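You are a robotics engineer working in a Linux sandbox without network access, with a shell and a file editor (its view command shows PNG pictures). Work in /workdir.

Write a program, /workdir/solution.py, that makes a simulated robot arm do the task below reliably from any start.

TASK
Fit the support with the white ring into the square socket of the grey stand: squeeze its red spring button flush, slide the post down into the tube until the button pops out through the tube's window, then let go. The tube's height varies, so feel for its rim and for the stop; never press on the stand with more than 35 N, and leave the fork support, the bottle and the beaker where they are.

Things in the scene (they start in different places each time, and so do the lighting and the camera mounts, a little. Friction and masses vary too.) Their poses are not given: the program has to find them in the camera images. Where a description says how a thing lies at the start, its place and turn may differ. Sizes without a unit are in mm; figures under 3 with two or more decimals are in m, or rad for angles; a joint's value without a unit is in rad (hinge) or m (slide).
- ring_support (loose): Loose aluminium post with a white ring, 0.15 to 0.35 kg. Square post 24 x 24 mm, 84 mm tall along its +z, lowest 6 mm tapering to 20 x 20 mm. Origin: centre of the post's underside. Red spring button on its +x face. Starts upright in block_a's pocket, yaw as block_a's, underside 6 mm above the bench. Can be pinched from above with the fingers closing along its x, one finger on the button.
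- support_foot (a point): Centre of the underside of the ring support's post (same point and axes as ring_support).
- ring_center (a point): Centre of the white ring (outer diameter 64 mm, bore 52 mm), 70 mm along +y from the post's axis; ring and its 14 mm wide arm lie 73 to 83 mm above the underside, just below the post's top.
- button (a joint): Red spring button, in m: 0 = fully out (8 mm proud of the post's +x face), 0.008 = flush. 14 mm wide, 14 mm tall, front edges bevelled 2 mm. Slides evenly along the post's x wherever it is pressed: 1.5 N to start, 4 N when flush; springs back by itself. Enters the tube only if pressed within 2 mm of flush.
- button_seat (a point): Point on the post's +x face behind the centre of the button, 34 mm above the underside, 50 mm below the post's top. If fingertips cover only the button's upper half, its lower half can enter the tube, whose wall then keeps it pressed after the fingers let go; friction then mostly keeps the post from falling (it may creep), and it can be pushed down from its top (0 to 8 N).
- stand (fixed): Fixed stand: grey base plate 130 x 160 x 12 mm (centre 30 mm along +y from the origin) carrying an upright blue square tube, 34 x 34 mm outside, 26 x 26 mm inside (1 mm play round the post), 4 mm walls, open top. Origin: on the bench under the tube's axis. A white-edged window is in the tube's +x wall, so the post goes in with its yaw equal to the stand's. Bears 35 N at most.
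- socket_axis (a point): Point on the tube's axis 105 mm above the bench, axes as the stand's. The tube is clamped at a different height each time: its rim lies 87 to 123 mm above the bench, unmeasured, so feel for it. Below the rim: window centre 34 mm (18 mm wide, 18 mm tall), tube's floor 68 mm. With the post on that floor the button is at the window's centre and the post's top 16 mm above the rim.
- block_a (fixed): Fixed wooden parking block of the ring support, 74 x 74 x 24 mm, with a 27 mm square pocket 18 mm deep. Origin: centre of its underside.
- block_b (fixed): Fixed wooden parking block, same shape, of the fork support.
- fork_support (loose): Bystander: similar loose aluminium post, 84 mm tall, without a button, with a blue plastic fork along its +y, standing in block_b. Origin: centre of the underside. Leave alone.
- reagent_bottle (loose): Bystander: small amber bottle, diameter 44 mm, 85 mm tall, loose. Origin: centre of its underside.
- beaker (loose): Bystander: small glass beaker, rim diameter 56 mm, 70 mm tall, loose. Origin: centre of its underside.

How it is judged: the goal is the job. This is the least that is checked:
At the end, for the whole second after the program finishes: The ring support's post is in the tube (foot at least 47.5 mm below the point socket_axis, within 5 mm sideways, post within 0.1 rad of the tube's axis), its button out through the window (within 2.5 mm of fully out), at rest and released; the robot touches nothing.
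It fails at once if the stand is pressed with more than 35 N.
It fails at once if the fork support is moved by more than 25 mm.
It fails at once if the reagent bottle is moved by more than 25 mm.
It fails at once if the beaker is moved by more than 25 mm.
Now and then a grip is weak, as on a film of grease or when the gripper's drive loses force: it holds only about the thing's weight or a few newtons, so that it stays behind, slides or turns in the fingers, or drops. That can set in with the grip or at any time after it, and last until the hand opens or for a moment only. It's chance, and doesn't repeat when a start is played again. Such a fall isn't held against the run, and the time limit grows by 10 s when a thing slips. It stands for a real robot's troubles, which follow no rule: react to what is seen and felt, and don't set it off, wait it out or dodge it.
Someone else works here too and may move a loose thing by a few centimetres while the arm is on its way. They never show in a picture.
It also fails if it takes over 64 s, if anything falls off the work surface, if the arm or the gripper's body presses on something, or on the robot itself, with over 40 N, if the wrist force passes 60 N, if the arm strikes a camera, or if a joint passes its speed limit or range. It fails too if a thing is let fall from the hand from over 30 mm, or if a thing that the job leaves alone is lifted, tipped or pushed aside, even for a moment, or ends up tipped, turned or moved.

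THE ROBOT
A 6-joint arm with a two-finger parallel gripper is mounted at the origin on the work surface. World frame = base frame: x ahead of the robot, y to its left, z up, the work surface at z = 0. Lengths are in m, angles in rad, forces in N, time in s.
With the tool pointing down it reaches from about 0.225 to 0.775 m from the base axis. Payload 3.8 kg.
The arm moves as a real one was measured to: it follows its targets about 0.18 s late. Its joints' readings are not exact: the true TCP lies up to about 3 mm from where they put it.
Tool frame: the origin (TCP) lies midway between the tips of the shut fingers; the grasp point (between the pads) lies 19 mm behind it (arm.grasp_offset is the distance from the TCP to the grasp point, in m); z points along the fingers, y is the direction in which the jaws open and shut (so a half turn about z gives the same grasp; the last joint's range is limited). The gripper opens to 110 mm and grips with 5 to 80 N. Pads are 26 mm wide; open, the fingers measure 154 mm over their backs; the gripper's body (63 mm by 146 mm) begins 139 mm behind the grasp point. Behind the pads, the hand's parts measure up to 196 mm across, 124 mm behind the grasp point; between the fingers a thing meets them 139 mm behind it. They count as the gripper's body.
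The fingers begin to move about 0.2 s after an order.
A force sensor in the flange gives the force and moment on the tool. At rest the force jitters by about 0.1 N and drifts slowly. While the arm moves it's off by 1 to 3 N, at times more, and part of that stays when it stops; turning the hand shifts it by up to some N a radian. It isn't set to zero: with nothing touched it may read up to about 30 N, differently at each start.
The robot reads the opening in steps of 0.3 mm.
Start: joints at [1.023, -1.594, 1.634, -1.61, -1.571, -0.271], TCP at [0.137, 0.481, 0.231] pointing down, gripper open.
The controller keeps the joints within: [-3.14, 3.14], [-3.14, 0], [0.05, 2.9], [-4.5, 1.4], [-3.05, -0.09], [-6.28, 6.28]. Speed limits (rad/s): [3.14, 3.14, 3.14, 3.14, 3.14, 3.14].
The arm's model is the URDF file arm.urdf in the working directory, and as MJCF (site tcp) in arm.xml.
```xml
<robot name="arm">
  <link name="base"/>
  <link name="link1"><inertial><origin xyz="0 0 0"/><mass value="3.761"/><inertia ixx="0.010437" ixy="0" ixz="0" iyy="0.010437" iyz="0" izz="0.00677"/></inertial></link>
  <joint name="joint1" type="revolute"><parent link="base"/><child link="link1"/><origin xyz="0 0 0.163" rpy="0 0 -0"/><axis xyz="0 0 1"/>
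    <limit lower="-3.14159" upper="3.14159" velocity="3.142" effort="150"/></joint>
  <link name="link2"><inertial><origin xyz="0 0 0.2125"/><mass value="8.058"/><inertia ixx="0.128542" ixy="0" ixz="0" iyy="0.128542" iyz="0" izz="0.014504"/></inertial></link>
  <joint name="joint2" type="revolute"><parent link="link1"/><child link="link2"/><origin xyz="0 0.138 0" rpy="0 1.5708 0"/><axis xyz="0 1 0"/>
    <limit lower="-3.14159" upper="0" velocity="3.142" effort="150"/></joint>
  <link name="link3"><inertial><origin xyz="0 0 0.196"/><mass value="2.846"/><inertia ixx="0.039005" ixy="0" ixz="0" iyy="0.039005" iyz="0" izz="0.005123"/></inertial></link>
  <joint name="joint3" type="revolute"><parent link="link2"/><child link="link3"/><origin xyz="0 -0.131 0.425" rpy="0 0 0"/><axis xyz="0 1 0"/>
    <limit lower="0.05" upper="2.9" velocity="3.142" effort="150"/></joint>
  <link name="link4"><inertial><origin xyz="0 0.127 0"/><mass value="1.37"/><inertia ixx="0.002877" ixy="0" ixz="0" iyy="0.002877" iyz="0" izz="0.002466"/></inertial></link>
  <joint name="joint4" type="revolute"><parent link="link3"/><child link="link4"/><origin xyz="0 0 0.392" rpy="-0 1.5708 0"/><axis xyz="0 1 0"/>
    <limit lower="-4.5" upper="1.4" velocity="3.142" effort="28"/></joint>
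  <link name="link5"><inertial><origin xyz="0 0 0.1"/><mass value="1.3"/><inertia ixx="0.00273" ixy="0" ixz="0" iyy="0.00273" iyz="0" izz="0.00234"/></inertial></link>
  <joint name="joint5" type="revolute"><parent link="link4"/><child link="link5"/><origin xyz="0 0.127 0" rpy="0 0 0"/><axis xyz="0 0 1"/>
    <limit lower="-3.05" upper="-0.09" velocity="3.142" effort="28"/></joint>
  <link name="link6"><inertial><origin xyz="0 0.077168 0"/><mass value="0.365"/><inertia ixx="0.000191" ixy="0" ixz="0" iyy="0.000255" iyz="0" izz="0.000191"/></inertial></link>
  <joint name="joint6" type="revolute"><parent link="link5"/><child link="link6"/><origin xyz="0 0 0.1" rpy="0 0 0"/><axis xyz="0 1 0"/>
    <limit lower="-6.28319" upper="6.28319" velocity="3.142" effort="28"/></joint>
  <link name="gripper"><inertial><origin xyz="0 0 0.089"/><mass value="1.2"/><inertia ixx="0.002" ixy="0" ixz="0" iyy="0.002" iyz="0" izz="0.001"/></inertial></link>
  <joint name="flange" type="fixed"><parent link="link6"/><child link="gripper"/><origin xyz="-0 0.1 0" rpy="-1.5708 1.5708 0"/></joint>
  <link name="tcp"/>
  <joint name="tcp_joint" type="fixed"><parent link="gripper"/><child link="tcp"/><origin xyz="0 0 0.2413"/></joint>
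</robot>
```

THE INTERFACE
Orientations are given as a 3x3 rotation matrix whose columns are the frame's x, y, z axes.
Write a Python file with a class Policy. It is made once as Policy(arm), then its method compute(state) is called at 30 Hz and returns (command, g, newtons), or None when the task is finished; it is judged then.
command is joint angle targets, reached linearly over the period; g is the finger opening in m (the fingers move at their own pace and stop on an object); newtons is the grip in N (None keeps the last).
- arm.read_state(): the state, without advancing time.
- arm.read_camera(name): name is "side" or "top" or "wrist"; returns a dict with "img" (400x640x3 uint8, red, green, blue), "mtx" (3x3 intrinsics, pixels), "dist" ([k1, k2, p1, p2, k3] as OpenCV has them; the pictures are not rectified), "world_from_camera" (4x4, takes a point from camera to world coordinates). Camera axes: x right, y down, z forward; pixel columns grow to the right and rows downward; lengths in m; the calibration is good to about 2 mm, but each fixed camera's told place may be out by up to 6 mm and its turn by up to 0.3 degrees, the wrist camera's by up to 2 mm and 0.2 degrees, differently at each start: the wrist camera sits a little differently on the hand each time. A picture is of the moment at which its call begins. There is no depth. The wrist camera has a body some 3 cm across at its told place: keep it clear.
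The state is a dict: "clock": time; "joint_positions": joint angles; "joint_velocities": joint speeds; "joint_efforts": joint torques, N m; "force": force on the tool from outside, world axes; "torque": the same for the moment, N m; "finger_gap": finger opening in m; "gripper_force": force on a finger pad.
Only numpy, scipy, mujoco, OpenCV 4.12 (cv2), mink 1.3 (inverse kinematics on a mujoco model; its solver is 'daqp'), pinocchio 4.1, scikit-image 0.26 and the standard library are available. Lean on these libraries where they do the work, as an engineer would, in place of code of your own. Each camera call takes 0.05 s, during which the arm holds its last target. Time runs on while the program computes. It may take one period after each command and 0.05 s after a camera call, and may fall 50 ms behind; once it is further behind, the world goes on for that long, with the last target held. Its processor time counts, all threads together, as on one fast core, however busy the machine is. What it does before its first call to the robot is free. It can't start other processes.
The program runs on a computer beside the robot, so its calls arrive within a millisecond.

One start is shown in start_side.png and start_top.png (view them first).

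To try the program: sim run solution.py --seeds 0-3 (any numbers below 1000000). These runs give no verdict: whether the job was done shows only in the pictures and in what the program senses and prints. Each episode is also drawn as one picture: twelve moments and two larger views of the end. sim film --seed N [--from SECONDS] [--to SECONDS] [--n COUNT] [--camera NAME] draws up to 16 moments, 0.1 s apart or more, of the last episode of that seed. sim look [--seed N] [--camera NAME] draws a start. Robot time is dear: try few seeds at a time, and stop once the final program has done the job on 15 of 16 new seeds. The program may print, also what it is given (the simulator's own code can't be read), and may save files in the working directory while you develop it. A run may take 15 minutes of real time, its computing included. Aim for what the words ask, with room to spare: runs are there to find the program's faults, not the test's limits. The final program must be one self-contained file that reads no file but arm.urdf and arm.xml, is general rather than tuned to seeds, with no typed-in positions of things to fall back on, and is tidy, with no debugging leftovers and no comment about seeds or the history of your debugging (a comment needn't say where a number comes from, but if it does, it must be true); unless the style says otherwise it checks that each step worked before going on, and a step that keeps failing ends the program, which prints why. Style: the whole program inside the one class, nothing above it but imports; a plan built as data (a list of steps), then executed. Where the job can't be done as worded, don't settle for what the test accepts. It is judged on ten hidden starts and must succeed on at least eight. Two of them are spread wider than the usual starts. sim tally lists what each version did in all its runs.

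```bash
cd /workdir; ls -la; cat arm.xml; sim --help
```

View /workdir/start_side.png

View /workdir/start_top.png

```text
total 644
drwxr-xr-x  3 agent agent   4096 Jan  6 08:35 .
drwxr-xr-x 23 root  root    4096 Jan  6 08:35 ..
-rw-r--r--  1 agent agent   2853 Jan  1  1970 arm.urdf
-rw-r--r--  1 agent agent   1907 Jan  1  1970 arm.xml
drwxr-xr-x  2 agent agent   4096 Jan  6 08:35 pics
-rw-r--r--  1 agent agent 327102 Jan  1  1970 start_side.png
-rw-r--r--  1 agent agent 308477 Jan  1  1970 start_top.png
<mujoco model="arm">
  <compiler angle="radian" eulerseq="XYZ"/>
  <worldbody>
    <body name="link1" pos="0 0 0.163" euler="0 0 -0">
      <joint name="joint1" axis="0 0 1" range="-3.14159 3.14159" armature="2.93"/>
      <inertial pos="0 0 0" mass="3.761" fullinertia="0.010437 0.010437 0.00677 0 0 0"/>
      <body name="link2" pos="0 0.138 0" euler="0 1.5708 0">
        <joint name="joint2" axis="0 1 0" range="-3.14159 0" armature="2.94"/>
        <inertial pos="0 0 0.2125" mass="8.058" fullinertia="0.128542 0.128542 0.014504 0 0 0"/>
        <body name="link3" pos="0 -0.131 0.425" euler="0 0 0">
          <joint name="joint3" axis="0 1 0" range="0.05 2.9" armature="2.6"/>
          <inertial pos="0 0 0.196" mass="2.846" fullinertia="0.039005 0.039005 0.005123 0 0 0"/>
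          <body name="link4" pos="0 0 0.392" euler="-0 1.5708 0">
            <joint name="joint4" axis="0 1 0" range="-4.5 1.4" armature="0.307"/>
            <inertial pos="0 0.127 0" mass="1.37" fullinertia="0.002877 0.002877 0.002466 0 0 0"/>
            <body name="link5" pos="0 0.127 0" euler="0 0 0">
              <joint name="joint5" axis="0 0 1" range="-3.05 -0.09" armature="0.302"/>
              <inertial pos="0 0 0.1" mass="1.3" fullinertia="0.00273 0.00273 0.00234 0 0 0"/>
              <body name="link6" pos="0 0 0.1" euler="0 0 0">
                <joint name="joint6" axis="0 1 0" range="-6.28319 6.28319" armature="0.292"/>
                <inertial pos="0 0.077168 0" mass="0.365" fullinertia="0.000191 0.000255 0.000191 0 0 0"/>
                <body name="gripper" pos="-0 0.1 0" euler="-1.5708 1.5708 0">
                  <inertial pos="0 0 0.089" mass="1.2" diaginertia="0.002 0.002 0.001"/>
                  <site name="tcp" pos="0 0 0.2413"/>
                </body>
              </body>
            </body>
          </body>
        </body>
      </body>
    </body>
  </worldbody>
</mujoco>usage: sim [-h] {run,look,film,tally} ...

positional arguments:
  {run,look,film,tally}

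options:
  -h, --help            show this help message and exit
```

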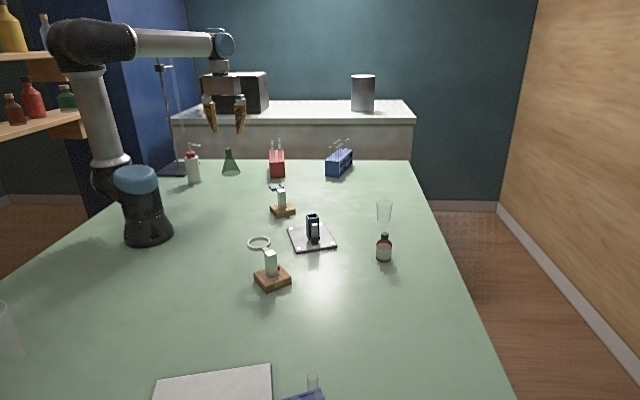

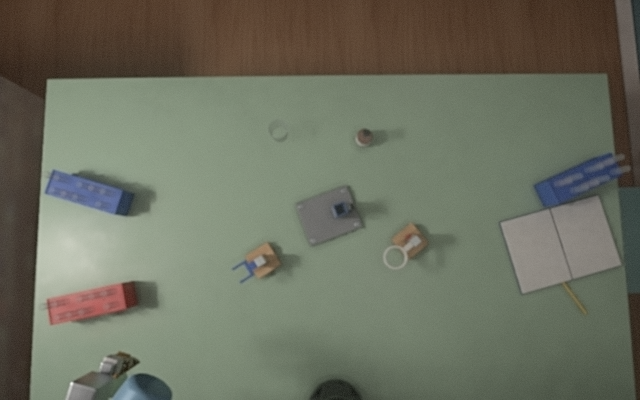

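```bash
cd /workdir; for c in run look film tally; do sim $c --help; done; ls pics; sim look --seed 1 --camera wrist; for s in 1 2 3 4 5 6 7 8; do sim look --seed $s --camera top; done; ls pics; nproc; python -c "import matplotlib"
```

```text
usage: sim run [-h] [--seeds SEEDS] [--film] program

positional arguments:
  program

options:
  -h, --help     show this help message and exit
  --seeds SEEDS
  --film
usage: sim look [-h] [--seed SEED] [--camera CAMERA]

options:
  -h, --help       show this help message and exit
  --seed SEED
  --camera CAMERA
usage: sim film [-h] [--seed SEED] [--from START] [--to STOP] [--n N]
                [--camera CAMERA]

options:
  -h, --help       show this help message and exit
  --seed SEED
  --from START
  --to STOP
  --n N
  --camera CAMERA
usage: sim tally [-h] [program]

positional arguments:
  program

options:
  -h, --help  show this help message and exit
picture: /workdir/pics/look_1.png
picture: /workdir/pics/look_2.png
picture: /workdir/pics/look_3.png
picture: /workdir/pics/look_4.png
picture: /workdir/pics/look_5.png
picture: /workdir/pics/look_6.png
picture: /workdir/pics/look_7.png
picture: /workdir/pics/look_8.png
picture: /workdir/pics/look_9.png
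look_1.png
look_2.png
look_3.png
look_4.png
look_5.png
look_6.png
look_7.png
look_8.png
look_9.png
4
Traceback (most recent call last):
  File "<string>", line 1, in <module>
    import matplotlib
ModuleNotFoundError: No module named 'matplotlib'
```

```bash
cd /workdir; python -c "
import cv2,numpy as np
im=[cv2.imread(f'pics/look_{i}.png') for i in range(1,10)]
print([i.shape for i in im])
cv2.imwrite('m.png',np.vstack([np.hstack(im[i*3:i*3+3]) for i in range(3)]))"
```

View /workdir/m.png

```text
[(400, 640, 3), (400, 640, 3), (400, 640, 3), (400, 640, 3), (400, 640, 3), (400, 640, 3), (400, 640, 3), (400, 640, 3), (400, 640, 3)]
```

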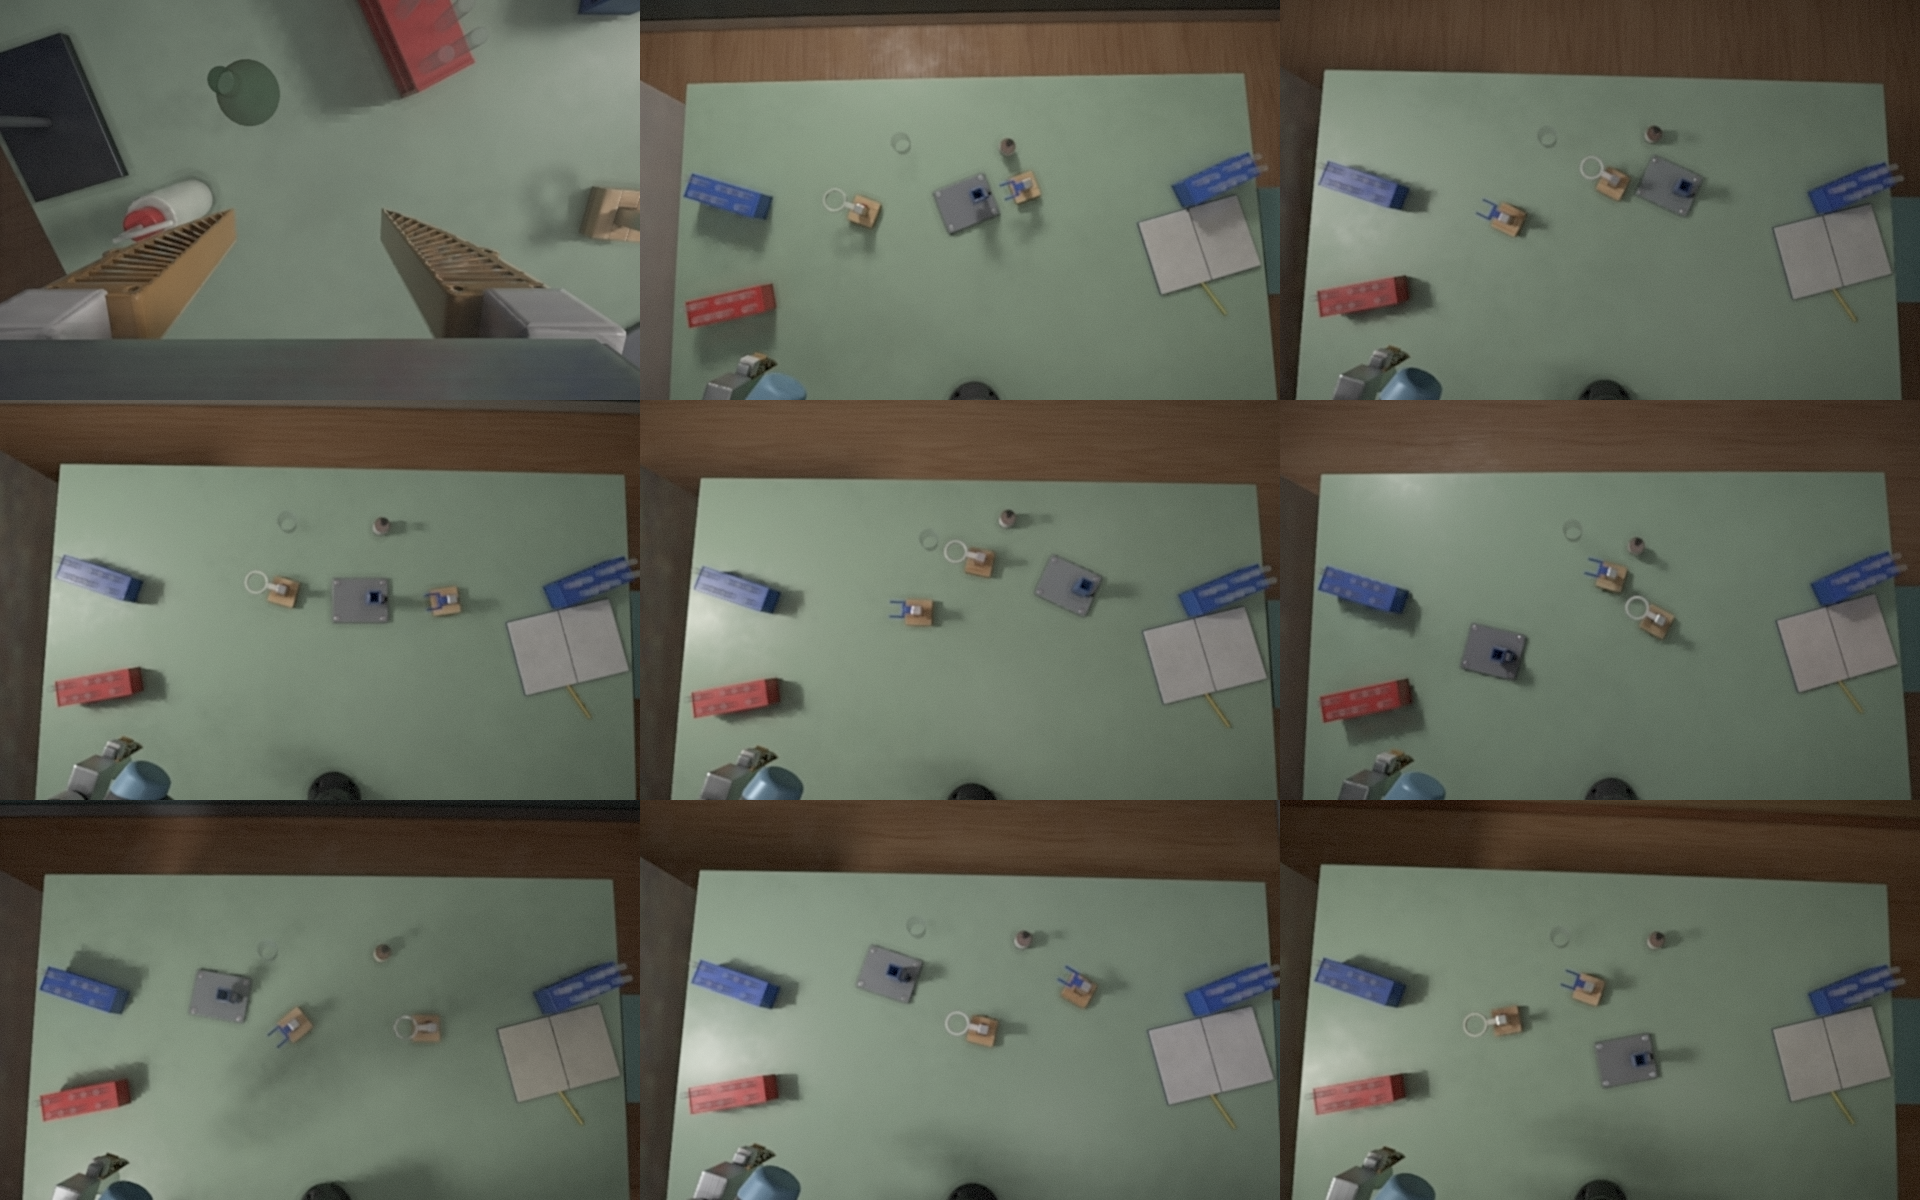

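```bash
cd /workdir; mkdir -p data; cat > dump.py <<'E'
import numpy as np, pickle, time, os
class Policy:
    def __init__(s,arm): s.arm=arm
    def compute(s,st):
        d={n:s.arm.read_camera(n) for n in('top','side','wrist')}; d['st']=st
        k=len(os.listdir('data'))
        pickle.dump(d,open(f'data/start{k}.pkl','wb'))
        print(st,s.arm.grasp_offset,[a for a in dir(s.arm) if a[0]!='_'])
        for n in ('top','side','wrist'): print(n,d[n]['mtx'],d[n]['dist'],d[n]['world_from_camera'])
E
sim run dump.py --seeds 1; ls data
```

```text
seed 1: ran (1.45 s)
  peaks (forces smoothed over 0.04 s; joint_speed as a share of its limit): {'wrist_N': 0.03, 'joint_speed': 0.0}
  printed:
    {'clock': 0.0, 'joint_positions': array([ 1.0227  , -1.594284,  1.6338  , -1.610316, -1.570788, -0.271284]), 'joint_velocities': array([-0.00043892,  0.00021698, -0.00098161, -0.00011806,  0.00109812,
            0.00073841]), 'joint_efforts': array([ 9.83402280e-03, -2.32883774e+01, -2.45568598e+01, -2.81525374e+00,
            1.58543329e-02,  7.71911892e-03]), 'force': array([ 0.55150507, -4.00370374, -1.75289279]), 'torque': array([ 0.0103049 , -0.01465037,  0.04632172]), 'gripper_force': 0.0, 'finger_gap': 0.11059999999999999} 0.0189 ['Unreachable', 'grasp_offset', 'read_camera', 'read_state']
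    top [[431.43877117   0.         319.02063811]
     [  0.         431.43877117 198.7979997 ]
     [  0.           0.           1.        ]] [-0.02071536  0.          0.          0.          0.        ] [[-2.00564482e-02 -9.92576693e-01  1.19955190e-01  4.30329132e-01]
     [-9.99793842e-01  2.02911729e-02  7.35540167e-04  3.75651848e-02]
     [-3.16411153e-03 -1.19915708e-01 -9.92779035e-01  1.24335969e+00]
     [ 0.00000000e+00  0.00000000e+00  0.00000000e+00  1.00000000e+00]]
    side [[361.82448221   0.         321.54132536]
     [  0.         361.82448221 202.04149288]
     [  0.           0.           1.        ]] [-0.00736363  0.          0.          0.          0.        ] [[ 0.99732566  0.00604013 -0.07283577  0.6577963 ]
     [ 0.06853907 -0.42331301  0.90338723 -0.99673129]
     [-0.02537575 -0.90596336 -0.42259491  0.56980635]
     [ 0.          0.          0.          1.        ]]
    wrist [[303.95270997   0.         319.7465152 ]
     [  0.         303.95270997 194.68446073]
     [  0.           0.           1.        ]] [0.00218137 0.         0.         0.         0.        ] [[ 9.62302776e-01 -2.65972933e-01 -5.68486204e-02  1.61953212e-01]
     [-2.71980065e-01 -9.40692990e-01 -2.02789404e-01  5.44218207e-01]
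     [ 4.59393839e-04  2.10606498e-01 -9.77570812e-01  4.52864210e-01]
     [ 0.00000000e+00  0.00000000e+00  0.00000000e+00  1.00000000e+00]]
1 run
start0.pkl
```

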